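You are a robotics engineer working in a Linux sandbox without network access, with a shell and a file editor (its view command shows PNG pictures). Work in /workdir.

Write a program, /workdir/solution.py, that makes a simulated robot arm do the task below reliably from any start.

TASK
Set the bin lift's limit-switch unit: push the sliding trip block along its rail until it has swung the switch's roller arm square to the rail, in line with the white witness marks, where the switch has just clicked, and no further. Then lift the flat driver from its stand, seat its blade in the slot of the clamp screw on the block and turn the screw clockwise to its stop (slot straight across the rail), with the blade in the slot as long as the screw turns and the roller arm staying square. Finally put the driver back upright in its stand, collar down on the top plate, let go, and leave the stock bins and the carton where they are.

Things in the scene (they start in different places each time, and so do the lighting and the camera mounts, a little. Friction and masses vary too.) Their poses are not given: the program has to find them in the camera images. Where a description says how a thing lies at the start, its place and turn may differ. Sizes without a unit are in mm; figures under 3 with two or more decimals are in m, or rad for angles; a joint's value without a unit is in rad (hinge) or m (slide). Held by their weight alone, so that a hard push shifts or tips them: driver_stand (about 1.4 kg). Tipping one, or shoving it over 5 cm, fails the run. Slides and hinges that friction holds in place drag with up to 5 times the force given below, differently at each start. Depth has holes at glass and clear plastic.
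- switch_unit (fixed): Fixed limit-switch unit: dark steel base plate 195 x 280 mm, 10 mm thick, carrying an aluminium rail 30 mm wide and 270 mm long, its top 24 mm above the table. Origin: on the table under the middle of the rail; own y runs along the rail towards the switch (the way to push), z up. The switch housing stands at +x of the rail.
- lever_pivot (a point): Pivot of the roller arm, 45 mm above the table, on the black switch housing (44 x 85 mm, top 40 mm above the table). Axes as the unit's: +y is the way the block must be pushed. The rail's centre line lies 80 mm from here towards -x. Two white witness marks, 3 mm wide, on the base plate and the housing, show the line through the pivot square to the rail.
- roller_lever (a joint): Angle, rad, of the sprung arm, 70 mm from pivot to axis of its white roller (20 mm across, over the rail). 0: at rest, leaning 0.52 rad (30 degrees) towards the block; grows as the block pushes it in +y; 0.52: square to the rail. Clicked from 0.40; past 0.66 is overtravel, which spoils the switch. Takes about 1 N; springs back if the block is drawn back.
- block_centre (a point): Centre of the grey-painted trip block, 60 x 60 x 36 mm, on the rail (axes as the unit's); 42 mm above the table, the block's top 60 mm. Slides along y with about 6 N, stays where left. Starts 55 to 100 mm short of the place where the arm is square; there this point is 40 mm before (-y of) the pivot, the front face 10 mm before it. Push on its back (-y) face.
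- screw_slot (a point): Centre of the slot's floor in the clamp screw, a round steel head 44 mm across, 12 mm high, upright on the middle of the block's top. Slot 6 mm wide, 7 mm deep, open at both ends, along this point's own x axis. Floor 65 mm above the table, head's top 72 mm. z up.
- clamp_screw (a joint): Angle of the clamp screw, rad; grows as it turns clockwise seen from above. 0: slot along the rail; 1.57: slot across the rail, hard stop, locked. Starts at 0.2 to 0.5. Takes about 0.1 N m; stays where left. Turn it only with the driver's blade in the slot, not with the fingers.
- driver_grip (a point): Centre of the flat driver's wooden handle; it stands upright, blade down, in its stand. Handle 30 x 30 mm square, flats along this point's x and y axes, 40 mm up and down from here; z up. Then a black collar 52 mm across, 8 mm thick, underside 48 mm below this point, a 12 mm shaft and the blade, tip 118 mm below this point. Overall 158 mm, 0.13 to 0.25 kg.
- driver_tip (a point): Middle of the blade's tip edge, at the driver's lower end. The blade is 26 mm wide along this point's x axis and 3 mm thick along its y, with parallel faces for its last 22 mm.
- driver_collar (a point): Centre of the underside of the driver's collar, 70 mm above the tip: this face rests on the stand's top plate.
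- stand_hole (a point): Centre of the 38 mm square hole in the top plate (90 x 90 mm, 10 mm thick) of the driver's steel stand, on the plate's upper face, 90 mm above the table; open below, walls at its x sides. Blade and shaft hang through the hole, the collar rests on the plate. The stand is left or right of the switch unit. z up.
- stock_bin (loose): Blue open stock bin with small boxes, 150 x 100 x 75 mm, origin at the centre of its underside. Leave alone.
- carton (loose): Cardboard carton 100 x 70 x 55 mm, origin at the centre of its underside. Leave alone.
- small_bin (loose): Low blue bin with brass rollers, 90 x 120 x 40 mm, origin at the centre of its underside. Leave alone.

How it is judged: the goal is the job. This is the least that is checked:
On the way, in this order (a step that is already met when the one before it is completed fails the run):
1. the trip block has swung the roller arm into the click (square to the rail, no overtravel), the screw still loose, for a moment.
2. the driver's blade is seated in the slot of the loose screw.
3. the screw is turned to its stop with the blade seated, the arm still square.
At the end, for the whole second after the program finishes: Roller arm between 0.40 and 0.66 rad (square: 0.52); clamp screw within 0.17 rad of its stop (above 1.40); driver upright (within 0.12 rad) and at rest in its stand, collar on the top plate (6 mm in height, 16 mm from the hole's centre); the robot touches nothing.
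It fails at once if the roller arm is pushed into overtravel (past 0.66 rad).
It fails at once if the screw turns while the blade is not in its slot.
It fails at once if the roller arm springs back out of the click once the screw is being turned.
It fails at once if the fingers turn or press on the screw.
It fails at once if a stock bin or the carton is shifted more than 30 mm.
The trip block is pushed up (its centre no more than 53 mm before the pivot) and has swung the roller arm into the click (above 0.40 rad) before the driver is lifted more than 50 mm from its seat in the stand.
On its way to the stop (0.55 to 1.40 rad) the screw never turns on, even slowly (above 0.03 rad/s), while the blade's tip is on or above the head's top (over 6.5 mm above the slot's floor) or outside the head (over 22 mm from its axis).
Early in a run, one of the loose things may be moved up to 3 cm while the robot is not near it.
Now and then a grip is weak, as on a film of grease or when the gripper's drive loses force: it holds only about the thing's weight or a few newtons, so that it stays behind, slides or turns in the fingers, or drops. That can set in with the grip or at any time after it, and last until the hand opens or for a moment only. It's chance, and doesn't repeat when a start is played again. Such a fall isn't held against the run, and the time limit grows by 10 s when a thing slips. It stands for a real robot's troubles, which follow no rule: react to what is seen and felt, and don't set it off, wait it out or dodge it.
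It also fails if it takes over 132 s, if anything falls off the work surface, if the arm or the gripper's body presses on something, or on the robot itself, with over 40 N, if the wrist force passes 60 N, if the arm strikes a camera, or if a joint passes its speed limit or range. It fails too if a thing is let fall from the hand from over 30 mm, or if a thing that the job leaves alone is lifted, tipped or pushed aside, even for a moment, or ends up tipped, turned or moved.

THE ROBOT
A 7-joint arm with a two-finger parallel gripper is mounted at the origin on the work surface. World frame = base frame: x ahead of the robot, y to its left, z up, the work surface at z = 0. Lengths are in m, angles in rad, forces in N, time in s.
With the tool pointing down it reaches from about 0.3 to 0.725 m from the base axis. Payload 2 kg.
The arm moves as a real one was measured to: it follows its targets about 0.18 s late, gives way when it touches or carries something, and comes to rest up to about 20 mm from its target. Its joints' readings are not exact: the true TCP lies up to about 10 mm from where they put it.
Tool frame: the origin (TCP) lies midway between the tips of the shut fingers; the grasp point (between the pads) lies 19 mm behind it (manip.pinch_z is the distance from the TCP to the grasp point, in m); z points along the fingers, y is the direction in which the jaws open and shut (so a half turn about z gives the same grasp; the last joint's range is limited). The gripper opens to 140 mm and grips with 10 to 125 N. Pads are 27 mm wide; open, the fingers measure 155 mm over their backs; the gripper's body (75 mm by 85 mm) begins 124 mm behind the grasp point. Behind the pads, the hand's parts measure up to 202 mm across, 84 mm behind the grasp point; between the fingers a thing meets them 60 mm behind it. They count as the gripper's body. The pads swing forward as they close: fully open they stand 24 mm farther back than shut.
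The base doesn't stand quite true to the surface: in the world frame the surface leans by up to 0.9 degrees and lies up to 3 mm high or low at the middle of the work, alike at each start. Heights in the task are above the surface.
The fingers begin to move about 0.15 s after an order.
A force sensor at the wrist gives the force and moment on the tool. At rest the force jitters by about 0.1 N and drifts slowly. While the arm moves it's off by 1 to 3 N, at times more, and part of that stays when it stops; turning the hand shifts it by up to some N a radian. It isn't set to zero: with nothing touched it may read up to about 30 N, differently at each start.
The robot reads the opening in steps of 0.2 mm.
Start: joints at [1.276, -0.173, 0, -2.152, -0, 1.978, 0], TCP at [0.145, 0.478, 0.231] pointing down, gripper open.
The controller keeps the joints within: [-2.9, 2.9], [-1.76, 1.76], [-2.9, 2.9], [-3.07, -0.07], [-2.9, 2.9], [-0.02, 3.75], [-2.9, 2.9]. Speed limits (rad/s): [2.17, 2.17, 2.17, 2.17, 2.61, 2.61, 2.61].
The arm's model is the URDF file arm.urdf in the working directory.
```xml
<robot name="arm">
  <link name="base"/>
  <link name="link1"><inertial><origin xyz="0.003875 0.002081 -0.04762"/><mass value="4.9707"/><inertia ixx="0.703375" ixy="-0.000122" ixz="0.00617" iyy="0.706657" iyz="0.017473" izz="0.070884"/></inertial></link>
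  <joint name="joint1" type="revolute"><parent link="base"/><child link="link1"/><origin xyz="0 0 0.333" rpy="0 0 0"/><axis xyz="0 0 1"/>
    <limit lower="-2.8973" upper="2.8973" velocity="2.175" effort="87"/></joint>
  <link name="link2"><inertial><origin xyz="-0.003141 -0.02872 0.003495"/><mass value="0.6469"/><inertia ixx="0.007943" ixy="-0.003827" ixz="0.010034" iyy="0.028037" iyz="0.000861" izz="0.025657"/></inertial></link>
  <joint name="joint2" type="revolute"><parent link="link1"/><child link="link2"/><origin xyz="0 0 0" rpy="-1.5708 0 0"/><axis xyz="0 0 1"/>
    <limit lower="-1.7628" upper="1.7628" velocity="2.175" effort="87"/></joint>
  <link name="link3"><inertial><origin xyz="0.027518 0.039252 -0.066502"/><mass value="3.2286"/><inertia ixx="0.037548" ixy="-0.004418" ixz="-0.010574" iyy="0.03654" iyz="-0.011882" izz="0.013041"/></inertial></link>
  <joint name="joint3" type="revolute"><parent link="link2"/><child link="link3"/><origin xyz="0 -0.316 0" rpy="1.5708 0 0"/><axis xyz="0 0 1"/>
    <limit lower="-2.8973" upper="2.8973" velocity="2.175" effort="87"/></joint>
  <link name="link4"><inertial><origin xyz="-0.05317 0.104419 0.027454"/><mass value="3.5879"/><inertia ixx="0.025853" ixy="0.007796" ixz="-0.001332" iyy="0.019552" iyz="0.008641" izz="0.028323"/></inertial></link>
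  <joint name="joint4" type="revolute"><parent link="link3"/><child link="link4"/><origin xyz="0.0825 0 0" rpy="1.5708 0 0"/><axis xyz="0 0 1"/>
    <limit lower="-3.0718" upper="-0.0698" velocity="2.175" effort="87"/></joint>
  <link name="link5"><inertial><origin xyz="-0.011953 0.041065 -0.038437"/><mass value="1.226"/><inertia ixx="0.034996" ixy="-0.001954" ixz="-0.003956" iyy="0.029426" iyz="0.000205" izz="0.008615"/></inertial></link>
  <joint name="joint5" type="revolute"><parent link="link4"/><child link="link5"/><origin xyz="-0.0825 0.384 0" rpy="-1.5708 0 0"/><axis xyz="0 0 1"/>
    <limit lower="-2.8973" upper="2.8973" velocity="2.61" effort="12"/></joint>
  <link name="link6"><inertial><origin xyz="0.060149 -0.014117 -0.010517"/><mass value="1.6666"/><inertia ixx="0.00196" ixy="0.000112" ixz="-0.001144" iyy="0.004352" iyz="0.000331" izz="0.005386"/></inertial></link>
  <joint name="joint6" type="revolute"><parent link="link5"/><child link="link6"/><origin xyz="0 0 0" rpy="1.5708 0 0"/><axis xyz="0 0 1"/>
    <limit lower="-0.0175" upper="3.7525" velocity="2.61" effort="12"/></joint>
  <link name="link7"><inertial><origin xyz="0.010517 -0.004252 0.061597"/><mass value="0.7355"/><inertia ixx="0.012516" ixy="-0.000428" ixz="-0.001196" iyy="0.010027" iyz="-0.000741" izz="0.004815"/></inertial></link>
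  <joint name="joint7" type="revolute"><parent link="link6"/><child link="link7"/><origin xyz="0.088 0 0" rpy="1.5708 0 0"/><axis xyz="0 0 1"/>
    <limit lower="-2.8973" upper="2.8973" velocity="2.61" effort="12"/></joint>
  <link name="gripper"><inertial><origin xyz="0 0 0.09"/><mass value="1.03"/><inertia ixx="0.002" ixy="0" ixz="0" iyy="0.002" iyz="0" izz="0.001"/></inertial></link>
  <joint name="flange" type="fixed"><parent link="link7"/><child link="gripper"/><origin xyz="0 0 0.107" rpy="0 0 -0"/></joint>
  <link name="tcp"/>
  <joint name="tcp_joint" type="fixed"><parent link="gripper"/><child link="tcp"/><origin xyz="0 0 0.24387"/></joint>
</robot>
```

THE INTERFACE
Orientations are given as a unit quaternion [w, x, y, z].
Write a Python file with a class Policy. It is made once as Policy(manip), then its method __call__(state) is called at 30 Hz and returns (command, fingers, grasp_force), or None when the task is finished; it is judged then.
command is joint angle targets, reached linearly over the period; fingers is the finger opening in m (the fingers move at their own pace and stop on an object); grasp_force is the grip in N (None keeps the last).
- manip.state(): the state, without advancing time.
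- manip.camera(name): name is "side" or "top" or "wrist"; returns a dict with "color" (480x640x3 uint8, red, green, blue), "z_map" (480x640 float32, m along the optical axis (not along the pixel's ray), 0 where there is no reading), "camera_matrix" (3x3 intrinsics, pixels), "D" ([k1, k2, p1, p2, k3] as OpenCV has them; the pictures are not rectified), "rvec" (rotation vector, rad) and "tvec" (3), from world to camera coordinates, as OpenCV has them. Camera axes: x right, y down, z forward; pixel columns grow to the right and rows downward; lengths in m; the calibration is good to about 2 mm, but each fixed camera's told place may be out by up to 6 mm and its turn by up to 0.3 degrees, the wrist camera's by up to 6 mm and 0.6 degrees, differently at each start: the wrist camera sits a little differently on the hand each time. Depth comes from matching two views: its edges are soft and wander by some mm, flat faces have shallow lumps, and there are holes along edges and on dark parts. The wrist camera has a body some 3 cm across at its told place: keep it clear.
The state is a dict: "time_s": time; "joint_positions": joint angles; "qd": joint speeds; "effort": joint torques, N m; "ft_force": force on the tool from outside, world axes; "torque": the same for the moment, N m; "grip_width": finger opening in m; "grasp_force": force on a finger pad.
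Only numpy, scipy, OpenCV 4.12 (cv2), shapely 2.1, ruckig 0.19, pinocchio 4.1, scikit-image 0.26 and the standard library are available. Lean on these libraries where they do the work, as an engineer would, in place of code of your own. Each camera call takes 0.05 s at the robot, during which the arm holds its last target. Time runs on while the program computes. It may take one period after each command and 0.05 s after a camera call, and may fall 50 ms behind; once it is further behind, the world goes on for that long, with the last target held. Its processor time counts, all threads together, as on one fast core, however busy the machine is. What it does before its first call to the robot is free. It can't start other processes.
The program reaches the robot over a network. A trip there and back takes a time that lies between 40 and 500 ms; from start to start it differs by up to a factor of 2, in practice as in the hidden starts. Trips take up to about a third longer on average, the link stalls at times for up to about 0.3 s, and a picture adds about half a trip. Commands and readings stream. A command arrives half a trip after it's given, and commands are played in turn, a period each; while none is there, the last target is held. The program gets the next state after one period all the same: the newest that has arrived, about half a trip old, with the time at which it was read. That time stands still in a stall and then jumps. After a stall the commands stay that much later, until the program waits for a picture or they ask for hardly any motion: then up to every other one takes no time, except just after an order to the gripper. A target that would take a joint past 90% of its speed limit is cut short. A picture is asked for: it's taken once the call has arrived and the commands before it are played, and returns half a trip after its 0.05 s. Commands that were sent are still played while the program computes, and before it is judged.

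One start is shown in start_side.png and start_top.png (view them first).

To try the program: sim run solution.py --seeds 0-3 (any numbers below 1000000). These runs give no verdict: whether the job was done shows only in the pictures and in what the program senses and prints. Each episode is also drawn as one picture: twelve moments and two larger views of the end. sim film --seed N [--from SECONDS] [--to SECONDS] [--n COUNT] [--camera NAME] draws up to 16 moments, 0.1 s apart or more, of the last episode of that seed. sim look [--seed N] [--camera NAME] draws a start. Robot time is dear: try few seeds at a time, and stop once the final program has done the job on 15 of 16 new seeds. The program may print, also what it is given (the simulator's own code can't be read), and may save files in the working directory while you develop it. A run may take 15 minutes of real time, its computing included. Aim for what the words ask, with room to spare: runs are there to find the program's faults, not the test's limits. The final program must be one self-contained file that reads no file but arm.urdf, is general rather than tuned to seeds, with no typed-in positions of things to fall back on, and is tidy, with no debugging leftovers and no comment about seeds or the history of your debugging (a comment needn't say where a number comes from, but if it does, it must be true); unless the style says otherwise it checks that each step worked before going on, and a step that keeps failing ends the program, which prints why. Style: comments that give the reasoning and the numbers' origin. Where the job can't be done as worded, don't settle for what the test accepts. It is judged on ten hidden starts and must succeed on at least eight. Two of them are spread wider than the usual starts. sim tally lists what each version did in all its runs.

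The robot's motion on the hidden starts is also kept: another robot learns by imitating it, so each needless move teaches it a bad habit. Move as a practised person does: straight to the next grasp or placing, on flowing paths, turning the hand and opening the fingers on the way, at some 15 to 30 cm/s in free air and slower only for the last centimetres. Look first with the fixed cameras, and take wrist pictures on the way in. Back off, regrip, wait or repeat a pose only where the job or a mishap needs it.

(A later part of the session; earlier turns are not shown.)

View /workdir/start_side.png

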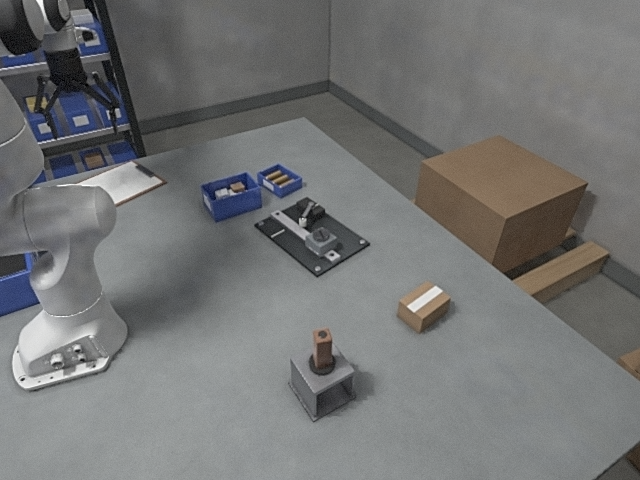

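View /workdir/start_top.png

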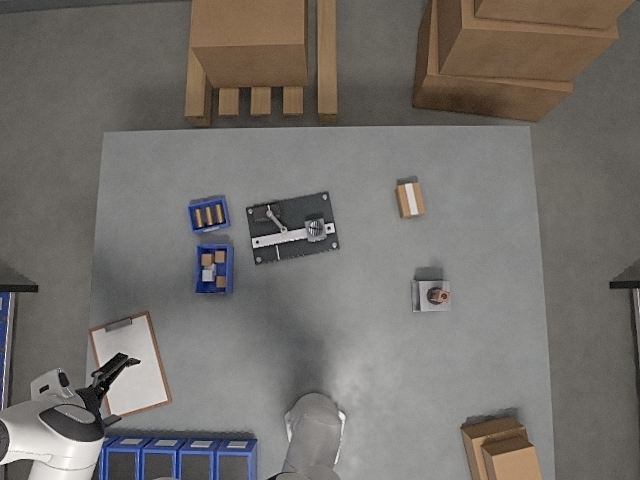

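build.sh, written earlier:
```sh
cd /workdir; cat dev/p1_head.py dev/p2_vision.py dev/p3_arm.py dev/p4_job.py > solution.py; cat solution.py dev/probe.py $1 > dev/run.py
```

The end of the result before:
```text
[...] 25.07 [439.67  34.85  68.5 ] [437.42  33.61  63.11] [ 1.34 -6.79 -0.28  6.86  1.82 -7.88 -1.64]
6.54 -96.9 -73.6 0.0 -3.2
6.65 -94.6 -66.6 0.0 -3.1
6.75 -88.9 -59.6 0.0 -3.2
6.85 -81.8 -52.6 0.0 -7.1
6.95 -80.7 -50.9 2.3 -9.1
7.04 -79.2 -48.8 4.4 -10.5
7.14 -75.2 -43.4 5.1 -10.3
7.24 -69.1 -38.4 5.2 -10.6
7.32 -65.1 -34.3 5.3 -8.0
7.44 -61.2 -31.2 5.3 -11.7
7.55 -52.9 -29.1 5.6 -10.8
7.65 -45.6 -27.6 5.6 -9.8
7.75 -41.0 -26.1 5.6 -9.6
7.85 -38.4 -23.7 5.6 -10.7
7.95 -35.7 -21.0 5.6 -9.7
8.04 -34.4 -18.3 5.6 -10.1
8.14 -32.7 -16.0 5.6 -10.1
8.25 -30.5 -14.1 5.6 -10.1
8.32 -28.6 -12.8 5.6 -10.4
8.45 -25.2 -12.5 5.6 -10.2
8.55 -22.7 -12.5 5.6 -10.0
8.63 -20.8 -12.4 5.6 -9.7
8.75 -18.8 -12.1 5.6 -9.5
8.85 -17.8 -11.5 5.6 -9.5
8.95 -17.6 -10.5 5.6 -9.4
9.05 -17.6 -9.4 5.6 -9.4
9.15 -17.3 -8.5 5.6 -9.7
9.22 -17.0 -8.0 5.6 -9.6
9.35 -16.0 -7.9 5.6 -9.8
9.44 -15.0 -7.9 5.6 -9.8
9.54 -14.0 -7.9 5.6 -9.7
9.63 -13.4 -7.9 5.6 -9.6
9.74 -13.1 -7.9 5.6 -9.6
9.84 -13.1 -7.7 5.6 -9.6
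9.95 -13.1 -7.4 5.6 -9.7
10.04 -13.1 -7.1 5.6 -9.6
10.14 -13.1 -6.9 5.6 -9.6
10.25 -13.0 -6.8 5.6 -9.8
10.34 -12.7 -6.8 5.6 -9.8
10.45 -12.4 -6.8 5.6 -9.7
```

```bash
cd /workdir; python3 - <<'E'
s=open('dev/p2_vision.py').read()
s=s.replace('''    # The square must cover the readings on the plate, and none of the lines of sight that pass it by.''','''    # The plate must cover the readings on it, and no line of sight that passes beside it or through its hole.''')
s=s.replace('''        on, off = (abs(transform(inverse(place(v)), p)[:, :2]).max(1) - STAND_HALF for p in (plate, passed))
''','''        spans = (abs(transform(inverse(place(v)), p)[:, :2]).max(1) for p in (plate, passed))
        on, off = (np.maximum(span - STAND_HALF, HOLE_HALF - span) for span in spans)
''').replace('''    return guess @ place(least_squares(conflicts, [*centre, nearest(yaw, 0, np.pi / 2)], method="lm", ftol=1e-3).x)''',
'''    fit = least_squares(conflicts, [*centre, 0], x_scale=[MM, MM, 0.02], loss="soft_l1", ftol=1e-3)
    return guess @ place(fit.x)''').replace('''    centre, yaw, _ = enclosing_square(plate)
    passed = passed[length(passed[:, :2] - centre, axis=1) < 80 * MM]''','''    centre, _ = enclosing_square(plate)
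    plate, passed = plate[::3], passed[length(passed[:, :2] - centre, axis=1) < 75 * MM][::3]''')
s=s.replace('centre, yaw, _ = enclosing_square','centre, yaw = enclosing_square').replace('''"""Centre, turn and mean side of''','''"""Centre and turn of''').replace('centre, sides, degrees = cv2','centre, _, degrees = cv2').replace('np.radians(degrees), np.mean(sides)','np.radians(degrees)')
a=s.index('def largest_patch'); b=s.index('def enclosing_square')
s=s[:a]+'''def patches(points, cell):
    """The points, split into patches that are connected when seen from above."""
    if len(points) == 0:
        return [points]
    cells = tuple(((points[:, :2] - points[:, :2].min(0)) / cell).astype(int).T)
    taken = np.zeros([c.max() + 1 for c in cells], bool)
    taken[cells] = True
    labels, count = ndimage.label(taken)
    return [points[labels[cells] == label + 1] for label in range(count)]


def largest_patch(points, cell):
    return max(patches(points, cell), key=len)


'''+s[b:]
a=s.index('def driver_distance'); b=s.index('def driver_outlines')
s=s[:a]+'''def driver_distance(points):
    """Signed distance of points in the driver's frame from the surface of its handle, collar and shaft."""
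    def solid(excess):
        return length(np.maximum(excess, 0), axis=1) + np.minimum(excess.max(1), 0)

    def cylinder(radius, top, bottom):
        return solid(np.c_[length(points[:, :2], axis=1) - radius, np.maximum(points[:, 2] - top, bottom - points[:, 2])])

    return np.minimum.reduce([solid(abs(points) - (HANDLE_HALF, HANDLE_HALF, HANDLE_TOP)),
                              cylinder(COLLAR_RADIUS, COLLAR_TOP, COLLAR_UNDER), cylinder(6 * MM, COLLAR_UNDER, TIP + 22 * MM)])


def fit_driver(points, guess, freedom):
    """The driver's pose near the guess that best fits depth points, and the misfit.

    freedom: rows of (shift, turn) in the guess's frame along which the pose may change.
    """
    def place(v):
        return guess @ frame(*np.split(v @ freedom, 2))

    points = points[::len(points) // 300 + 1]
    fit = least_squares(lambda v: driver_distance(transform(inverse(place(v)), points)) / MM, np.zeros(len(freedom)),
                        x_scale=abs(freedom) @ np.repeat([5 * MM, 0.1], 3), loss="soft_l1", ftol=1e-3, max_nfev=20)
    return place(fit.x), fit.cost / len(points)


'''+s[b:]
a=s.index('def held_driver'); b=s.index('def finger_offset')
s=s[:a]+'''def held_driver(view, hand, expected):
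    """Pose of the driver between the fingers, which may have slid or pivoted from the expected pose; or None."""
    points = view.points(hand)
    handle = transform(hand, points[view.wooden & (abs(points) < (70 * MM, 10 * MM, 90 * MM)).all(1)])
    if len(handle) < 60:
        return None
    # The flat pads leave it free only to slide and pivot in their own plane: fit that to depth first.
    x, y, z = hand[:3, :3].T @ expected[:3, :3]
    freedom = np.array([[*x, 0, 0, 0], [*z, 0, 0, 0], [0, 0, 0, *y]])
    slid = np.percentile(transform(inverse(expected), handle)[:, 2], 95) - HANDLE_TOP
    rough, _ = fit_driver(handle, expected @ frame(slid * Z), freedom)
    points = transform(hand, points[abs(points[:, 1]) < 10 * MM])
    rough, _ = fit_driver(points[abs(driver_distance(transform(inverse(rough), points))) < 4 * MM], rough, freedom)
    if lean(DOWN @ inverse(hand) @ rough) > 0.2 or abs(y[1]) < 0.9:
        return rough
    # About the other two axes only the camera's own error, at most 0.6 degrees, is left.
    pivot = pin.log3((DOWN @ inverse(hand) @ rough)[:3, :3])[1]
    rough[:3, :3] = (hand @ DOWN @ frame(turn=pivot * Y))[:3, :3]
    fine = refine_driver(view, rough, [3 * MM] * 3 + [0.005, 0.05, 0.005])
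    return rough if fine is None else fine


def fallen_driver(view, first):
    """Pose of the driver wherever it has come to lie or lean; None if it isn't in this view.

    The carton and the boxes have the handle's colour too, but were there in the first picture.
    """
    def emptiness(pose, own):
        """The share of points inside the driver through which the camera sees."""
        return np.mean(view.beyond(transform(pose, own)) > 4 * MM)

    points = view.points()
    points = points[view.wooden & (points[:, 2] > 9 * MM) & (points[:, 2] < 0.235) & (points[:, 0] > 0.1)
                    & (length(points[:, :2], axis=1) < 0.9)]
    core = np.vstack([np.linspace(-55 * Z, -95 * Z, 12) * MM, circle((0, 0, -44), 20, 0, count=12).points])
    found = []
    for patch in patches(points, 6 * MM):
        if len(patch) < 40 or np.mean(first.beyond(patch[::len(patch) // 200 + 1]) > 8 * MM) < 0.6:
            continue
        centre = patch.mean(0)
        longest = np.linalg.eigh(np.cov(patch.T))[1][:, 2]
        for axis, depth in ((longest, 12 * MM), (-longest, 12 * MM), (Z, 25 * MM)):
            for roll in (0, np.pi / 4):
                guess = frame(centre - depth * Z, np.arctan2(axis[1], axis[0]) * Z) @ frame(turn=np.arccos(axis[2]) * Y)
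                pose, misfit = fit_driver(patch, guess @ frame(turn=roll * Z), np.eye(6))
                found.append((misfit + 10 * emptiness(pose, core) - np.log(len(patch)), misfit, pose))
    found = [f for f in found if f[1] < 2.5 and emptiness(f[2], core) < 0.4]
    if not found:
        return None
    pose = min(found, key=lambda f: f[0])[2]
    points = view.points()
    pose, _ = fit_driver(points[(driver_distance(view.points(pose)) < 3 * MM) & (points[:, 2] > 4 * MM)], pose, np.eye(6))
    # The handle is square; the blade is in the plane in which the camera finds its wings, beside the shaft.
    wings = np.array([(x, 0, z) for x in (-11, -9, 9, 11) for z in range(-115, -98, 4)]) * MM
    return min((pose, pose @ frame(turn=np.pi / 2 * Z)),
               key=lambda p: np.fmin(abs(view.beyond(transform(p, wings)) + 1.5 * MM), 10 * MM).sum())


'''+s[b:]
open('dev/p2_vision.py','w').write(s)
s=open('dev/p1_head.py').read()
s=s.replace('STAND_TOP, STAND_HALF = 90 * MM, 45 * MM','STAND_TOP, STAND_HALF, HOLE_HALF = 90 * MM, 45 * MM, 19 * MM')
open('dev/p1_head.py','w').write(s)

s=open('dev/p3_arm.py').read()
s=s.replace('''        path = []
''','''        path = [joints]
''').replace('''        return np.array(path)
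''','''        # Slow the whole move down if a joint would pass 75% of its speed limit.
        haste = (abs(np.diff(path, axis=0)) / (0.75 * PERIOD * self.model.velocityLimit)).max()
        ticks = np.linspace(0, len(path) - 1, round(len(path) * max(haste, 1)))
        return CubicSpline(range(len(path)), path)(ticks[1:])
''')
a=s.index('    def feasible'); b=s.index('    def statics')
s=s[:a]+'''    def feasible(self, path, goal):
        inside = (path > self.model.lowerPositionLimit + 0.05) & (path < self.model.upperPositionLimit - 0.05)
        return inside.all() and len(path) < 10 / PERIOD and np.allclose(self.pose(path[-1]), goal, atol=1e-3)

'''+s[b:]
open('dev/p3_arm.py','w').write(s)
s=open('dev/p1_head.py').read()
s=s.replace('from scipy.optimize','from scipy.interpolate import CubicSpline\nfrom scipy.optimize')
open('dev/p1_head.py','w').write(s)

s=open('dev/p4_job.py').read()
s=s.replace('''        self.unit = self.stand = None
''','''        self.first_view = self.home = None  # the top picture and the hand's pose at the start
        self.unit = self.stand = None
        self.seat = None  # the driver's pose in its stand
        self.locked = False
''')
s=s.replace('''        self.recent.append(state)
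''','''        self.recent.append(state)
        if self.in_hand is not None and state["grasp_force"] < GRIP / 2:
            self.slipped = True
''')
a=s.index('    def run(self)'); b=s.index('    # ------------------------------------------------------------ sensing')
s=s[:a]+'''    def run(self):
        self.survey()
        yield from self.set_block()
        driver = yield from self.look_into_stand(Leg(self.aim @ frame(12 * MM * X), 0.1, blend=8 * MM))
        # One round does it unless a grip gives. The stand is where the driver gets a fresh, straight grip.
        for _ in range(5):
            try:
                straight = yield from self.pick_up(driver)
                if straight and not (self.locked or self.slipped):
                    yield from self.lock_screw()
                yield from self.put_in_stand()
            except Dropped:
                self.in_hand, self.arm.load = None, np.zeros(3)
                if length((self.aim - self.stand)[:2, 3]) > 0.1:
                    driver = None
                    continue
            driver = yield from self.look_into_stand()
            if self.locked and driver is not None:
                return
        raise Failure("the driver keeps slipping from the grip")

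'''+s[b:]
s=s.replace('''find_stand(top, side)
''','''find_stand(top, side)
        self.first_view, self.home, self.seat = top, self.hand, self.stand @ frame(-COLLAR_UNDER * Z)
''').replace('self.arm.feasible(path)','self.arm.feasible(path, legs[-1].pose)')
s=s.replace('''        self.state = self.manip.state()
''','''        self.state = self.manip.state()
        self.recent.extend([self.state] * self.recent.maxlen)
''')
a=s.index('        goal = BLOCK_SET - BLOCK_HALF'); b=s.index('        else:\n            raise Failure("the trip block does')
s=s[:a]+'''        for _ in range(5):
            yield from self.push(unloaded)
            view = self.look(free=False)
            self.unit = measure_unit(view, self.unit.pose)
            if self.unit.block > BLOCK_SET - 2.5 * MM:  # 0.035 rad at the roller arm, under a third of what is allowed
                break
'''+s[b:]
s=s.replace('''        yield from self.move(Leg(behind(40''','''        unloaded = self.felt("ft_force")
        yield from self.move(Leg(behind(40''')
a=s.index('    def push(self'); b=s.index('    def check_lever')
s=s[:a]+'''    def push(self, unloaded):
        """Push the block on by as much as it was last seen to be short, counted from where it is felt.

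        The arm gives way by centimetres under the block's drag, so each advance goes first into making
        up for the force felt and only then into moving the reference; that keeps the hand upright.
        Advances whose effect cannot have been read yet count as made, so the delay causes no overshoot.
        """
        along, face = self.unit.pose[:3, 1], self.unit.block - BLOCK_HALF
        advances, unread = [], round((self.delay + 0.12) / PERIOD)
        speed, touching, front, read_at = 0.0, False, self.finger_front(), None
        for _ in range(round(12 / PERIOD)):
            drag = (unloaded - self.felt("ft_force")) @ along
            if drag > 45:  # the text allows for 30 N of drag, and 60 N at the wrist
                raise Failure("the trip block is jammed")
            before, front = front, self.finger_front()
            if not touching and (unloaded - self.state["ft_force"]) @ along > 4:  # over the sensor's error, under the least drag
                touching, face = True, np.clip((before + front) / 2, face - 5 * MM, face + 5 * MM)
            stalled, read_at = self.state["time_s"] == read_at, self.state["time_s"]
            unread += stalled
            left = BLOCK_SET - self.unit.block - (front - face) - sum(advances[-unread:])
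            if left < 0:
                break
            speed = 0.5 * speed if stalled else min(0.004 + 3 * left, 0.07, speed + 0.3 * PERIOD)
            advances.append(speed * PERIOD)
            give = self.arm.compliance(along)
            taken_up = np.clip((0.95 * drag - self.arm.load @ along) * give * touching, 0, 0.9 * advances[-1])
            self.arm.load = self.arm.load + along * taken_up / give
            self.arm.follow(self.arm.solve(shifted(self.aim, (advances[-1] - taken_up) * along), self.arm.reference))
            yield
        yield from self.hold(2 * PERIOD)

'''+s[b:]
a=s.index('    # ------------------------------------------------------------ the driver')
s=s[:a]+'''    # ------------------------------------------------------------ taking and returning the driver

    def grasp_for(self, driver, pitch=0.0):
        """The hand with its pads on the middle of the handle's y flats, which centres the blade across its thickness."""
        return driver @ frame(turn=pitch * Y) @ frame(-self.manip.pinch_z * Z) @ DOWN

    def holding_tip_at(self, tip):
        """The hand's pose that puts the blade's tip at a pose."""
        return tip @ frame(-TIP * Z) @ inverse(self.in_hand)

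    @property
    def tip(self):
        return self.hand @ self.in_hand @ frame(TIP * Z)

    def hand_empty(self):
        return self.state["grip_width"] < 20 * MM

    def grip(self, driver):
        """Close the fingers on a driver at the given pose."""
        self.fingers = 0.0
        yield from self.hold(2.0, until=lambda: self.recent[0]["grip_width"] < 33 * MM or self.state["grasp_force"] > 0.9 * GRIP)
        if self.hand_empty():
            raise Dropped
        self.in_hand, self.slipped = inverse(self.hand) @ driver, False
        self.in_hand[1, 3] = 0  # the jaws have centred it
        self.arm.load = DRIVER_WEIGHT * Z

    def let_go(self, opening):
        self.fingers, self.in_hand, self.arm.load = opening, None, np.zeros(3)
        yield from self.hold(0.25)  # the fingers start 0.15 s late

    def carry(self, *legs):
        """Move with the driver; stop, and return True, if it runs into something."""
        force = self.felt("ft_force")
        # 9 N is clear of the sensor's error while the arm moves and the hand turns.
        blocked = yield from self.move(*legs, until=lambda: self.hand_empty() or (self.felt("ft_force") - force)[2] > 9)
        if self.hand_empty():
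            raise Dropped
        return blocked

    def look_at_driver(self, free=True, allowed=2 * MM):
        """A wrist picture, from which the driver's place in the hand is brought up to date."""
        view = self.look(free)
        driver = None if self.hand_empty() else held_driver(view, self.hand, self.hand @ self.in_hand)
        if driver is None and self.hand_empty():
            raise Dropped
        if driver is None:
            raise Failure("the fingers hold something, but the wrist camera sees no driver in them")
        before, self.in_hand = self.in_hand, inverse(self.hand) @ driver
        change = inverse(before) @ self.in_hand
        if length(change[:3, 3]) > allowed or lean(change) > 0.06:
            self.slipped = True
        return view

    def over_to(self, pose, start):
        """Legs for the empty hand: up, and once it is above the bins and the unit, across to a pose."""
        height = max(pose[2, 3], CRUISE)
        return [Leg(at_height(start, height), blend=height - 0.09), Leg(at_height(pose, height))]

    def open_when_clear(self):
        if self.aim[2, 3] > 0.13:
            self.fingers = OPEN

    def look_into_stand(self, *first_legs):
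        """Go above the stand; return the driver's pose if it stands there properly, else None."""
        start = first_legs[-1].pose if first_legs else self.aim
        legs = self.over_to(self.grasp_for(self.seat), start)
        if length((start - self.seat)[:2, 3]) < 0.1:  # the fingers may still be round the handle: straight up
            legs[0] = legs[0]._replace(speed=0.2, blend=30 * MM)
        yield from self.move(*first_legs, *legs, until=self.open_when_clear)
        view = self.look()
        self.stand = measure_stand(view, self.stand)
        driver = standing_driver(view, frame(self.stand[:3, 3] - COLLAR_UNDER * Z, heading(self.seat) * Z))
        if driver is None:
            return None
        collar = transform(inverse(self.stand) @ driver, COLLAR_UNDER * Z)
        if abs(collar[2]) > 3 * MM or length(collar[:2]) > (14 if self.locked else 25) * MM or lean(driver) > 0.08:
            return None
        return frame(driver[:3, 3], heading(driver) * Z)

    def pick_up(self, driver):
        """Lift the driver, from its stand if its pose there is given; return whether it is held in line with the hand."""
        from_stand = driver is not None
        if from_stand:
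            grasp = self.grasp_for(driver)
            legs = [Leg(at_height(grasp, self.aim[2, 3]), 0.1, blend=12 * MM), Leg(grasp, 0.15)]
        else:
            driver, legs = yield from self.reach_for_fallen_driver()
        yield from self.move(*legs)
        yield from self.grip(driver)
        yield from self.carry(Leg(shifted(self.aim, self.lift_for(driver) * Z), 0.2))
        # A driver that has slid in the fingers would still be in the hole, and drag the stand along.
        self.look_at_driver(allowed=6 * MM)
        return from_stand

    @staticmethod
    def lift_for(driver):
        """How far to raise a driver so that, hanging upright, its tip is at carrying height."""
        return CARRY - TIP - driver[2, 3]

    def legs_to_stand(self, start, in_hand, yaw):
        over = frame(at_height(self.stand, CARRY - TIP)[:3, 3], yaw * Z) @ inverse(in_hand)
        return [Leg(shifted(start, self.lift_for(start @ in_hand) * Z), 0.15, blend=25 * MM), Leg(over)]

    def put_in_stand(self):
        for _ in range(4):
            if length((self.tip - self.stand)[:2, 3]) > 15 * MM or lean(self.tip) > 0.1:
                yield from self.carry(*self.legs_to_stand(self.aim, self.in_hand, heading(self.seat)))
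                self.stand = measure_stand(self.look_at_driver(), self.stand)
            self.seat = frame(self.stand[:3, 3] - COLLAR_UNDER * Z, heading(self.tip) * Z)
            down = self.seat @ inverse(self.in_hand)
            # The move ends 3 mm low, so that the collar is on the plate before the fingers open.
            yield from self.carry(Leg(at_height(down, self.aim[2, 3]), 0.05, blend=2 * MM),
                                  Leg(shifted(down, 6 * MM * Z), 0.1, blend=4 * MM), Leg(shifted(down, -3 * MM * Z), 0.03))
            if (yield from self.hold(self.delay + 0.5, until=lambda: self.hand[2, 3] < down[2, 3] + 2.5 * MM)):
                break
            yield from self.carry(Leg(shifted(self.hand, 10 * MM * Z), 0.1))
            self.stand = measure_stand(self.look_at_driver(), self.stand)
        else:
            raise Failure("the driver does not go into its stand")
        yield from self.let_go(OPEN)
        if lean(self.aim @ DOWN) > 0.1:  # a slanted hand leaves along its fingers
            yield from self.move(Leg(self.aim @ frame(-60 * MM * Z), 0.2))
        self.seat = frame(self.seat[:3, 3], nearest(heading(self.seat), np.arctan2(*self.seat[1::-1, 3]), np.pi) * Z)

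    # ------------------------------------------------------------ the screw

    def slot(self):
        """The slot's pose, the way round that keeps the hand's last joint near the middle of its range."""
        slot = slot_pose(self.unit)
        at_stop = heading(self.unit.pose)
        return slot @ frame(turn=(nearest(at_stop, np.arctan2(*slot[1::-1, 3]) - 0.3, np.pi) - at_stop) * Z)

    def lock_screw(self):
        """Seat the blade, turn, lift it out. After each of these a picture decides what comes next."""
        over = self.holding_tip_at(at_height(self.slot(), CARRY))
        pressing = yield from self.carry(Leg(over, blend=25 * MM), Leg(shifted(over, (HOVER - CARRY) * Z), 0.08))
        # Should the blade land on the head, try to either side, in steps well within the 3 mm of room.
        offsets, across, stop_felt = iter(np.array([0, 1.5, -1.5, 3, -3]) * MM), 0.0, False
        for _ in range(16):
            view = self.look_at_driver(free=not pressing)
            self.unit = measure_unit(view, self.unit.pose)
            self.check_lever(view)
            self.locked = stop_felt and self.unit.screw > SCREW_STOP - 0.08
            tip = (inverse(self.slot()) @ self.tip)[:3, 3]
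            seated = (abs(tip) < (9 * MM, 4.5 * MM, 2.5 * MM)).all()
            if seated and self.slipped:
                yield from self.regrip_in_slot()
                pressing = True
            elif seated:
                stop_felt = self.locked or (yield from self.turn_screw())
                pressing = self.slipped
                if not self.slipped:
                    yield from self.carry(Leg(at_height(self.aim, self.hand[2, 3] + HOVER - SLOT_FLOOR), 0.06))
            elif self.locked and not self.slipped:
                self.seat = frame(self.seat[:3, 3], nearest(heading(self.stand), heading(self.tip), np.pi) * Z)
                return
            else:
                across = next(offsets, None) if pressing else across
                if across is None:
                    raise Failure("the blade does not go into the slot")
                yield from self.seat_blade(across)
                pressing = True
        raise Failure("the screw does not turn to its stop")

    def seat_blade(self, across):
        slot = self.slot() @ frame(across * Y)
        seated, sideways = self.holding_tip_at(slot), slot[:3, 1]
        ready = shifted(seated, (HEAD_TOP - SLOT_FLOOR + 5 * MM) * Z)
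        clear = [Leg(at_height(self.aim, ready[2, 3] + 2 * MM), 0.06)] if self.aim[2, 3] < ready[2, 3] else []
        yield from self.carry(*clear, Leg(ready, 0.03))
        # Friction can leave the tip a millimetre off. Sink on while the readings catch up, and correct by them.
        for _ in range(3):
            yield from self.carry(Leg(shifted(self.aim, -0.8 * MM * Z), 0.01))
            yield from self.hold(self.delay - 0.45)
            off = (self.tip - slot)[:3, 3] @ sideways
            corrected = shifted(self.aim, -off * sideways)
            if abs(off) < 0.8 * MM:
                break
            yield from self.carry(Leg(corrected, 0.02))
        # Ending 5 mm below the floor leaves the soft arm pressing with about 3 N.
        yield from self.carry(Leg(corrected, 0.02, blend=1.0), Leg(at_height(corrected, seated[2, 3] - 5 * MM), 0.025))

    def turn_screw(self):
        """Turn clockwise until the stop is felt, then ease off to free the blade; return whether it was felt.

        The last joint alone turns: the blade is on its axis, so nothing pushes the block along the rail.
        """
        def grip_gives():
            self.slipped = self.slipped or self.state["grip_width"] > 32 * MM
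            return self.slipped

        def turn(step):
            self.arm.follow(self.arm.reference + step * np.eye(7)[6])

        to_stop = SCREW_STOP - self.unit.screw + nearest(heading(self.tip) - heading(self.slot()), 0, np.pi)
        expected = self.joints[6] + to_stop + BLADE_PLAY
        idle, drags, rate, stop = self.felt("torque")[2], [], 0.0, None
        while stop is None and not grip_gives() and self.arm.reference[6] < expected + 0.3:
            torque = self.state["torque"][2] - idle
            if self.joints[6] < expected - 0.05:
                drags.append(torque)
            # The text's drag is at most 0.5 N m. At the stop the torque climbs well above the drag felt so far.
            if torque > 1.0 or (self.joints[6] > expected - 0.05 and torque > np.median(drags[-10:] or [0.5]) + 0.15):
                stop = self.joints[6]
            # Brisk at first, then so slow that the delay adds little wind-up at the stop.
            left = max(expected + 0.02 - self.arm.reference[6], 0)
            rate = min(rate + 2.5 * PERIOD, 0.9, np.sqrt(0.09 ** 2 + 2 * 1.5 * left))
            turn(rate * PERIOD)
            yield
        # Back to where the blade is clear of both walls, or to where the grip began to give.
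        free = self.joints[6] if stop is None else stop - BLADE_PLAY - 0.02
        yield from self.brake()
        back = free - self.arm.reference[6]
        for step in np.diff(self.arm.profile(0, abs(back), 0.15)):
            turn(step * back)
            yield
        return stop is not None

    def regrip_in_slot(self):
        """Take a fresh grip while the slot holds the driver up; the barely opened fingers keep it from toppling."""
        driver = frame(self.tip[:3, 3] - TIP * Z, heading(self.slot()) * Z)
        yield from self.move(Leg(at_height(self.aim, self.hand[2, 3]), 0.05))
        yield from self.let_go(44 * MM)
        yield from self.move(Leg(self.grasp_for(driver), 0.08))
        yield from self.hold(1.0, until=lambda: self.recent[0]["grip_width"] > 40 * MM)
        yield from self.grip(driver)
        yield from self.carry(Leg(shifted(self.aim, -4 * MM * Z), 0.03))
        self.look_at_driver(free=False, allowed=6 * MM)

    # ------------------------------------------------------------ after a drop

    def reach_for_fallen_driver(self):
        """Find the driver; return its pose and the legs that end with the fingers round its handle."""
        def above(place):
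            return frame((*place[:2], 0.28), np.arctan2(place[1], place[0]) * Z) @ DOWN

        def search(name):
            view = self.look() if name == "wrist" else View(name, self.manip.camera(name))
            if name != "wrist":
                view.pose = view.levelling(0.5 * X) @ view.pose
            return fallen_driver(view, self.first_view)

        yield from self.move(Leg(at_height(self.aim, 0.28)), until=self.open_when_clear)
        for name in ("wrist", "side", "top"):
            if name == "top":  # the arm is out of its way in the start pose
                yield from self.move(Leg(at_height(self.home, 0.28)))
            driver = search(name)
            if driver is not None:
                break
        else:
            raise Failure("the driver fell and no camera sees it")
        # 40 mm beyond it, the camera has the whole driver in view, clear of the fingers.
        place = driver[:3, 3] * min(1 + 40 * MM / length(driver[:2, 3]), 0.68 / length(driver[:2, 3]))
        yield from self.move(Leg(above(place)))
        view = self.look()
        driver = fallen_driver(view, self.first_view)
        if driver is None:
            raise Failure("the fallen driver is not in the wrist picture")
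        return driver, self.plan_regrasp(view, driver)

    def plan_regrasp(self, view, driver):
        """A clear, reachable grasp from which the driver can be stood upright in its stand.

        For a lying driver the hand slants, sharing the quarter turn between picking up and putting down.
        """
        points = view.points()
        others = points[(driver_distance(view.points(driver)) > 8 * MM) & (points[:, 2] < 0.2)][::3]
        # The open hand as boxes (centre, half sizes) from the text's measures: fingers, links, body, camera.
        boxes = np.array([[(0, 0, -36), (15, 38, 34)], [(0, 0, -105), (22, 85, 40)],
                          [(0, 0, -215), (45, 50, 75)], [(-79, -23, -224), (25, 25, 25)]]) * MM
        options = []
        for quarter, pitch, back in product(range(4), np.radians([0, 25, -25, 45, -45, 60, -60, 75, -75]), (0, 6 * MM, 12 * MM)):
            grasp = self.grasp_for(driver @ frame(turn=quarter * np.pi / 2 * Z), pitch) @ frame(-back * Z)
            slant = lean(grasp @ DOWN)
            if slant < 1.0 and (transform(grasp, boxes[:, 0])[:, 2] - boxes[:, 1] @ abs(grasp[2, :3])).min() > 2 * MM:
                # With a negative pitch the blade points to the camera's side, where it can be seen.
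                options.append((slant ** 2 + pitch ** 2 + 20 * back + 0.3 * (pitch > 0), grasp))
        for _, grasp in sorted(options, key=lambda option: option[0]):
            seen = transform(inverse(grasp), others)
            if (abs(seen - boxes[:, :1]) < boxes[:, 1:]).all(2).sum() > 3:
                continue
            ready = grasp @ frame(-70 * MM * Z)
            legs = [Leg(at_height(ready, max(ready[2, 3], 0.25)), blend=20 * MM), Leg(ready, 0.2, blend=10 * MM), Leg(grasp, 0.08)]
            path = self.arm.plan(legs, self.arm.reference)
            if not self.arm.feasible(path, grasp):
                continue
            in_hand, ways = inverse(grasp) @ driver, []
            for yaw in heading(self.stand) + np.arange(8) * np.pi / 4:
                onward = self.legs_to_stand(grasp, in_hand, yaw)
                way = self.arm.plan(onward, path[-1])
                down = shifted(onward[-1].pose, (STAND_TOP - COLLAR_UNDER - CARRY + TIP) * Z)
                if self.arm.feasible(np.vstack([way, self.arm.solve(down, way[-1])]), down):
                    ways.append((abs(np.diff(way, axis=0)).sum() + abs(way[-1, [4, 6]]).sum(), yaw))
            if ways:
                self.seat, self.fingers = frame(self.seat[:3, 3], min(ways)[1] * Z), 56 * MM
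                return legs
        raise Failure("the fallen driver lies where the hand cannot take it")
'''
open('dev/p4_job.py','w').write(s)
s=open('dev/p1_head.py').read()
s=s.replace('from collections import deque, namedtuple\n','from collections import deque, namedtuple\nfrom itertools import product\n')
open('dev/p1_head.py','w').write(s)
E
cat > dev/truth.py <<'E'
    def brake(s):
        name=sys._getframe(1).f_code.co_name
        yield from super().brake()
        if name=='turn_screw':
            print('  == under torque'); measure_unit(s.look_at_driver(free=False), s.unit.pose); s.manip.pics[-1]['truth']=1
E
sh dev/build.sh dev/truth.py
cat > dev/t5.py <<'E'
import sys,pickle,time; sys.path[:0]=['dev','.']
from solution import *
np.set_printoptions(suppress=True,precision=2,linewidth=180)
def ps(T): return None if T is None else (T[:3,3]*1e3,np.degrees(pin.log3(T[:3,:3])))
log,pics=pickle.load(open('data/r4324.pkl','rb'))
top=View('top',pics[0]); top.pose=top.levelling(.5*X)@top.pose
for i in(5,6,11,12):
    p=pics[i]; v=View('wrist',p); v.pose=p['pose']; t=time.process_time(); print(ps(measure_stand(v,pics[5]['stand'])),time.process_time()-t)
    if i in(6,11):t=time.process_time(); print(ps(DOWN@inverse(p['hand'])@held_driver(v,p['hand'],p['hand']@DOWN@frame(.0188*Z))@frame(TIP*Z)),time.process_time()-t)
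t=time.process_time();d=fallen_driver(v,top); print(d,time.process_time()-t)
E
python3 dev/t5.py
```

```text
(array([383.27, 373.01,  90.  ]), array([  0.  ,  -0.  , -11.28])) 0.033719591999999965
(array([383.25, 373.08,  90.  ]), array([  0.  ,  -0.  , -12.04])) 0.0326727819999999
(array([ -1.17,  -2.33, -98.78]), array([-0.52, -0.52,  0.01])) 0.12746193799999994
(array([383.57, 372.56,  90.  ]), array([  0. ,  -0. , -12.2])) 0.04556539599999998
(array([ -1.11,  -2.24, -98.74]), array([-0.48, -0.55,  0.01])) 0.10442284200000018
(array([383.39, 372.67,  90.  ]), array([  0.  ,  -0.  , -10.82])) 0.022948878999999867
[[-0.65 -0.48 -0.59  0.5 ]
 [-0.5  -0.31  0.81  0.28]
 [-0.57  0.82 -0.04  0.03]
 [ 0.    0.    0.    1.  ]] 0.19919567700000007
```

```bash
cd /workdir; sim run dev/run.py --seeds 0-2 | cut -c1-200
```

```text
seed 0: ran (38.78 s, 0.63 s of it while the program computed)
  peaks (forces smoothed over 0.04 s; joint_speed as a share of its limit): {'wrist_N': 8.66, 'joint_speed': 0.49}
  printed:
          finger [ 5.01 -2.4   0.  ]
    5.1 set_block err [ 1.94 -0.85 -2.15] dq [-1.2  9.1  1.4  6.3 -2.4  2.   6.2] qd 0.001 dtw [1.36 0.84] rise -3.4 w 0.0 f 0
          unit [541.23  61.13   0.  ] [ 0.    0.   10.09] blk -62.77 screw 0.498 m0.92
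    9.4 set_block err [ 1.84 -3.33 -0.24] dq [  1.2   2.5   2.4   2.  -25.5   2.3  14.6] qd 0.002 dtw [-0.33 -0.08] rise -3.5 w -0.0 f 3
          unit [542.43  64.86   0.  ] [ 0.    0.   10.32] blk 16.88 screw 0.498 m0.88
    10.5 set_block err [ 1.88 -3.23 -0.25] dq [  1.    2.6   2.7   2.  -25.4   2.4  14.6] qd 0.002 dtw [0.01 0.01] rise -3.5 w -0.0 f 3
          unit [542.52  64.63   0.  ] [ 0.    0.   10.36] blk 20.21 screw 0.499 m0.91
          LEVER 0.530 m0.83
    14.2 look_into_stand err [0.41 0.31 0.44] dq [-0.5  2.2 -0.1  4.3  1.  -2.6 -6.7] qd 0.001 dtw [0.72 0.32] rise -2.5 w 75.1 f 0
          stand [523.29 372.24  90.  ] [0.   0.   8.16] 
          STANDING [-0.94  0.82  0.84] [-0.43 -0.51 18.64] m0.92
    18.2 pick_up err [-1.29 -0.87  0.89] dq [-1.1 -3.7  0.9 -2.6  0.4 -2.3  3.6] qd 0.002 dtw [0.02 0.18] rise -2.7 w 29.0 f 78
          held tip [  2.97  -2.82 -98.79] [-0.73 -0.98  0.01] m0.96
    21.0 lock_screw err [-0.34 -0.65 -2.89] dq [-0.5  3.1 -1.7 -3.6  1.6  5.4 -0.1] qd 0.001 dtw [-0.54  0.55] rise -3.1 w 29.0 f 78
          held tip [  1.47  -1.82 -98.84] [-0.43 -0.42  0.02] m0.88
          unit [545.34  62.11   0.  ] [ 0.    0.   10.15] blk 20.43 screw 0.498 m0.95
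          TIP-in-slot [-2.24  4.93 13.76] [0.63 1.26 0.02]
          LEVER 0.526 m0.00
    24.1 lock_screw err [1.28 1.5  5.77] dq [  1.4  -5.7   0.1   8.    1.5 -10.5   1.1] qd 0.001 dtw [-0.02 -0.01] rise -3.1 w 29.0 f 79
          held tip [  1.31  -1.58 -98.77] [-0.34 -0.36 -0.05] m0.85
          unit [545.09  62.23   0.  ] [ 0.    0.   10.19] blk 20.28 screw 0.494 m0.94
          TIP-in-slot [ 1.74 -1.38  0.81] [-0.06 -0.07 -0.36]
          LEVER 0.524 m0.00
      == under torque
    27.8 brake err [2.12 1.64 5.66] dq [  1.4  -5.7   0.2   7.1   1.2  -7.4 -27.3] qd 0.001 dtw [ 0.41 -0.49] rise -3.1 w 29.0 f 80
          held tip [ -0.68  -2.49 -98.63] [-0.64  0.36  0.04] m0.83
          unit [543.61  61.62   0.  ] [ 0.    0.   10.15] blk 20.42 screw 1.573 m0.95
          TIP-in-slot [ 2.1  -0.94  0.84] [ -0.31   0.22 -11.26]
    30.5 lock_screw err [0.35 0.89 0.29] dq [ 1.2  0.7  0.2  1.6  0.2 -0.5 -4.2] qd 0.001 dtw [0.02 0.1 ] rise -3.2 w 29.0 f 79
          held tip [ -0.88  -2.25 -98.57] [-0.55  0.38 -0.01] m0.77
          unit [543.82  61.45   0.  ] [ 0.    0.   10.15] blk 20.46 screw 1.558 m0.95
          TIP-in-slot [ 0.1  -1.09 18.19] [-0.31  0.55 -2.08]
          LEVER 0.526 m1.00
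    33.3 put_in_stand err [-0.26  1.6  -0.88] dq [ 2.6  3.4  1.7  2.6 -3.7  0.3  9.4] qd 0.001 dtw [ 0.12 -0.32] rise -2.8 w 29.0 f 79
          held tip [  0.64  -2.76 -98.53] [-0.75 -0.19 -0.03] m0.90
          stand [522.84 372.15  90.  ] [0.   0.   7.81] tip-in-stand [ 2.32  1.58 21.57] [-0.1  -0.86  0.11]
    37.2 look_into_stand err [-0.72 -0.85  2.18] dq [-0.4 -5.1  0.2 -1.7 -0.4 -3.  -0.1] qd 0.001 dtw [0.02 0.01] rise -2.7 w 75.1 f 0
          stand [523.19 372.78  90.  ] [0.   0.   8.27] 
          STANDING [-0.59 -1.9   0.8 ] [-0.24 -0.58 -0.85] m0.90
    tag 4130 delay 0.46
seed 1: ran (35.55 s, 0.68 s of it while the program computed)
  peaks (forces smoothed over 0.04 s; joint_speed as a share of its limit): {'wrist_N': 8.53, 'joint_speed': 0.59}
  printed:
          finger [4.05 3.17 0.  ]
    4.6 set_block err [ 1.93 -0.74 -2.03] dq [-1.   9.5  1.   7.3 -2.5  0.6  6.2] qd 0.001 dtw [1.28 1.03] rise -3.2 w 0.0 f 0
          unit [562.81 129.14   0.  ] [0.   0.   6.54] blk -47.26 screw 0.360 m0.95
    8.9 set_block err [ 1.63 -3.27  0.19] dq [  0.7   0.6   2.7   0.7 -24.8   1.2  13.7] qd 0.001 dtw [-0.27  0.01] rise -3.5 w -0.0 f 3
          unit [563.68 132.36   0.  ] [0.   0.   6.76] blk 17.50 screw 0.362 m0.86
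          LEVER 0.479 m1.00
    12.3 look_into_stand err [ 0.2  -0.29  0.49] dq [-0.3 -1.3  0.4 -0.3 -1.1 -0.4 -4.8] qd 0.001 dtw [0.38 0.06] rise -2.5 w 75.1 f 0
          stand [378.14 362.08  90.  ] [ 0.   -0.   -2.36] 
          STANDING [ 1.86 -0.94  0.25] [ -0.05  -0.47 -18.21] m0.93
    16.2 pick_up err [-0.   -0.91  2.23] dq [-0.4 -3.8  0.   1.5 -1.1 -5.1  3.1] qd 0.001 dtw [-0.01 -0.05] rise -2.6 w 29.0 f 78
          held tip [ -0.65  -2.24 -98.65] [-0.53 -0.65 -0.03] m0.90
    19.2 lock_screw err [ 0.08 -0.   -1.76] dq [-0.6  1.  -1.2 -3.4  3.   5.1 -0.5] qd 0.001 dtw [-0.34  0.38] rise -3.4 w 29.0 f 78
          held tip [ -1.89  -1.09 -98.63] [-0.18 -0.18 -0.04] m0.89
          unit [565.85 129.83   0.  ] [0.   0.   6.47] blk 17.33 screw 0.375 m0.98
          TIP-in-slot [-0.07  4.21 14.53] [0.55 0.81 0.84]
          LEVER 0.482 m0.00
    22.1 lock_screw err [1.04 1.17 5.35] dq [ 1.1 -6.  -0.4  5.6  1.5 -7.9  0.3] qd 0.001 dtw [-0.04  0.  ] rise -3.5 w 29.0 f 78
          held tip [ -1.72  -1.25 -98.7 ] [-0.23 -0.23 -0.11] m0.90
          unit [565.66 129.85   0.  ] [0.   0.   6.54] blk 17.23 screw 0.363 m0.98
          TIP-in-slot [ 1.61 -1.68  0.23] [-0.22 -0.18 -0.85]
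          LEVER 0.480 m0.00
      == under torque
    25.6 brake err [ 2.42 -1.37  5.35] dq [ -0.1  -6.   -4.2   5.1   1.9  -5.7 -36.5] qd 0.001 dtw [ 0.29 -0.11] rise -3.5 w 29.0 f 79
          held tip [ -1.74  -2.05 -98.63] [-0.48 -0.26  0.02] m0.85
          unit [564.34 129.62   0.  ] [0.   0.   6.49] blk 17.88 screw 1.551 m0.95
          TIP-in-slot [ 2.   -1.46  0.29] [ -0.22  -0.3  -12.39]
    27.8 lock_screw err [ 1.04 -1.79  1.63] dq [-0.1 -2.  -4.2  1.2  1.6 -1.3 -7.5] qd 0.001 dtw [0.   0.02] rise -3.5 w 29.0 f 78
          held tip [ -1.6   -2.01 -98.69] [-0.47 -0.31 -0.06] m0.84
          unit [564.56 129.21   0.  ] [0.   0.   6.49] blk 17.70 screw 1.557 m0.95
          TIP-in-slot [ 0.83 -1.38 18.86] [-0.24 -0.2  -2.43]
          LEVER 0.481 m1.00
    30.3 put_in_stand err [-0.2   0.46 -0.16] dq [ 2.8 -1.2  0.  -2.1 -2.8  2.3  9.4] qd 0.001 dtw [ 0.08 -0.24] rise -2.5 w 29.0 f 78
          held tip [ -1.09  -1.79 -98.8 ] [-0.37 -0.47 -0.03] m0.83
          stand [377.73 361.63  90.  ] [ 0.   -0.   -3.81] tip-in-stand [ 0.8   1.58 22.69] [ 0.29 -0.42  1.17]
    34.0 look_into_stand err [-0.54 -1.49  0.51] dq [ 0.3 -1.1  0.   0.8 -2.2 -4.7  0. ] qd 0.002 dtw [0.03 0.02] rise -2.6 w 75.1 f 0
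          stand [378.29 361.99  90.  ] [ 0.   -0.   -2.98] 
          STANDING [ 0.65 -0.96  0.48] [-0.17 -0.53 -0.17] m0.92
    tag 1646 delay 0.33
seed 2: ran (40.65 s, 0.63 s of it while the program computed)
  peaks (forces smoothed over 0.04 s; joint_speed as a share of its limit): {'wrist_N': 8.31, 'joint_speed': 0.39}
  printed:
          finger [ 5.44 -2.28  0.  ]
    5.7 set_block err [ 1.6  -0.94 -2.22] dq [-0.9 10.1  1.6  7.  -2.7  1.   6.8] qd 0.001 dtw [1.16 1.1 ] rise -1.6 w 0.0 f 0
          unit [551.94 -39.26   0.  ] [  0.    -0.   -17.96] blk -38.17 screw 0.342 m0.97
    10.3 set_block err [-1.05 -3.61  0.23] dq [  1.1  -0.5   2.1   0.2 -26.1  -2.6  13.9] qd 0.001 dtw [-0.3   0.04] rise -1.6 w -0.0 f 3
          unit [552.65 -36.22   0.  ] [  0.    -0.   -17.69] blk 17.83 screw 0.344 m0.91
          LEVER 0.490 m0.85
    14.4 look_into_stand err [ 0.89 -0.13  0.23] dq [-0.5  3.1 -0.1  5.4 -0.6 -2.9 -5. ] qd 0.001 dtw [ 0.01 -0.03] rise -1.4 w 75.1 f 0
          stand [547.48 398.52  90.  ] [  0.    -0.   -16.11] 
          STANDING [ 1.44 -0.04 -0.04] [-0.31 -0.36 24.72] m0.92
    18.8 pick_up err [-1.31 -0.46  1.14] dq [-1.3 -4.8  1.3 -4.2  0.8 -0.8  2.7] qd 0.002 dtw [-0.08 -0.06] rise -1.5 w 29.0 f 78
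          held tip [  1.38  -1.5  -99.23] [-0.09 -0.42 -0.1 ] m0.89
    22.2 lock_screw err [-0.13 -0.11 -2.04] dq [-0.2  1.8 -1.5 -3.2  2.3  4.8 -0.3] qd 0.002 dtw [ 0.12 -0.31] rise -1.7 w 29.0 f 78
          held tip [  1.05  -1.12 -99.05] [ 0.01 -0.31 -0.04] m0.88
          unit [554.35 -39.31   0.  ] [  0.    -0.   -17.95] blk 17.62 screw 0.338 m0.95
          TIP-in-slot [ 1.57  3.46 15.  ] [ 0.   -0.25 -0.17]
          LEVER 0.486 m0.00
    25.4 lock_screw err [1.78 0.54 5.03] dq [ 0.6 -5.4  0.   5.8  0.7 -6.9  0.6] qd 0.001 dtw [-0.02  0.  ] rise -1.6 w 29.0 f 78
          held tip [  1.09  -0.65 -99.06] [ 0.18 -0.32 -0.06] m0.94
          unit [554.26 -39.14   0.  ] [  0.    -0.   -17.91] blk 17.63 screw 0.334 m0.97
          TIP-in-slot [ 1.42 -1.17  0.08] [-0.02 -0.16 -0.3 ]
          LEVER 0.486 m0.00
      == under torque
    29.2 brake err [1.72 0.95 4.96] dq [  0.6  -5.4   1.4   5.6  -0.4  -6.9 -33.3] qd 0.002 dtw [-0.03  0.31] rise -1.5 w 29.0 f 79
          held tip [  0.6   -1.7  -99.08] [-0.18 -0.14 -0.03] m0.90
          unit [552.75 -39.15   0.  ] [  0.    -0.   -17.94] blk 18.00 screw 1.564 m0.90
          TIP-in-slot [ 1.59 -1.37  0.11] [ -0.58  -0.02 -11.66]
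    31.6 lock_screw err [0.47 0.   1.16] dq [ 0.3 -1.   0.4  1.6 -1.2 -1.5 -3.6] qd 0.001 dtw [ 0.02 -0.04] rise -1.7 w 29.0 f 78
          held tip [  0.9   -1.61 -99.14] [-0.13 -0.25 -0.06] m0.82
          unit [552.98 -39.39   0.  ] [  0.    -0.   -17.93] blk 17.86 screw 1.553 m0.90
          TIP-in-slot [ 1.05 -2.14 18.03] [-0.57  0.01 -2.2 ]
          LEVER 0.492 m0.88
    34.9 put_in_stand err [ 0.7   0.22 -0.54] dq [ 1.2  3.5 -0.3  4.  -2.2 -1.1  5.5] qd 0.001 dtw [-0.01  0.11] rise -1.5 w 29.0 f 78
          held tip [  2.36  -1.76 -98.86] [-0.17 -0.82 -0.06] m0.95
          stand [547.24 398.47  90.  ] [  0.    -0.   -15.67] tip-in-stand [ 2.18  0.19 21.96] [-0.24 -0.59 -0.66]
    39.1 look_into_stand err [ 0.1  -1.18  1.91] dq [-0.8 -2.8  1.   0.7 -2.9 -3.6  1.5] qd 0.001 dtw [-0.01  0.  ] rise -1.4 w 75.1 f 0
          stand [547.44 398.96  90.  ] [  0.    -0.   -15.83] 
          STANDING [ 0.21 -1.    0.08] [-0.12 -0.47 -2.43] m0.91
    tag 7012 delay 0.50
seed 0 drawn, picture: /workdir/pics/film_18_0.png
seed 1 drawn, picture: /workdir/pics/film_18_1.png
seed 2 drawn, picture: /workdir/pics/film_18_2.png
3 run
```

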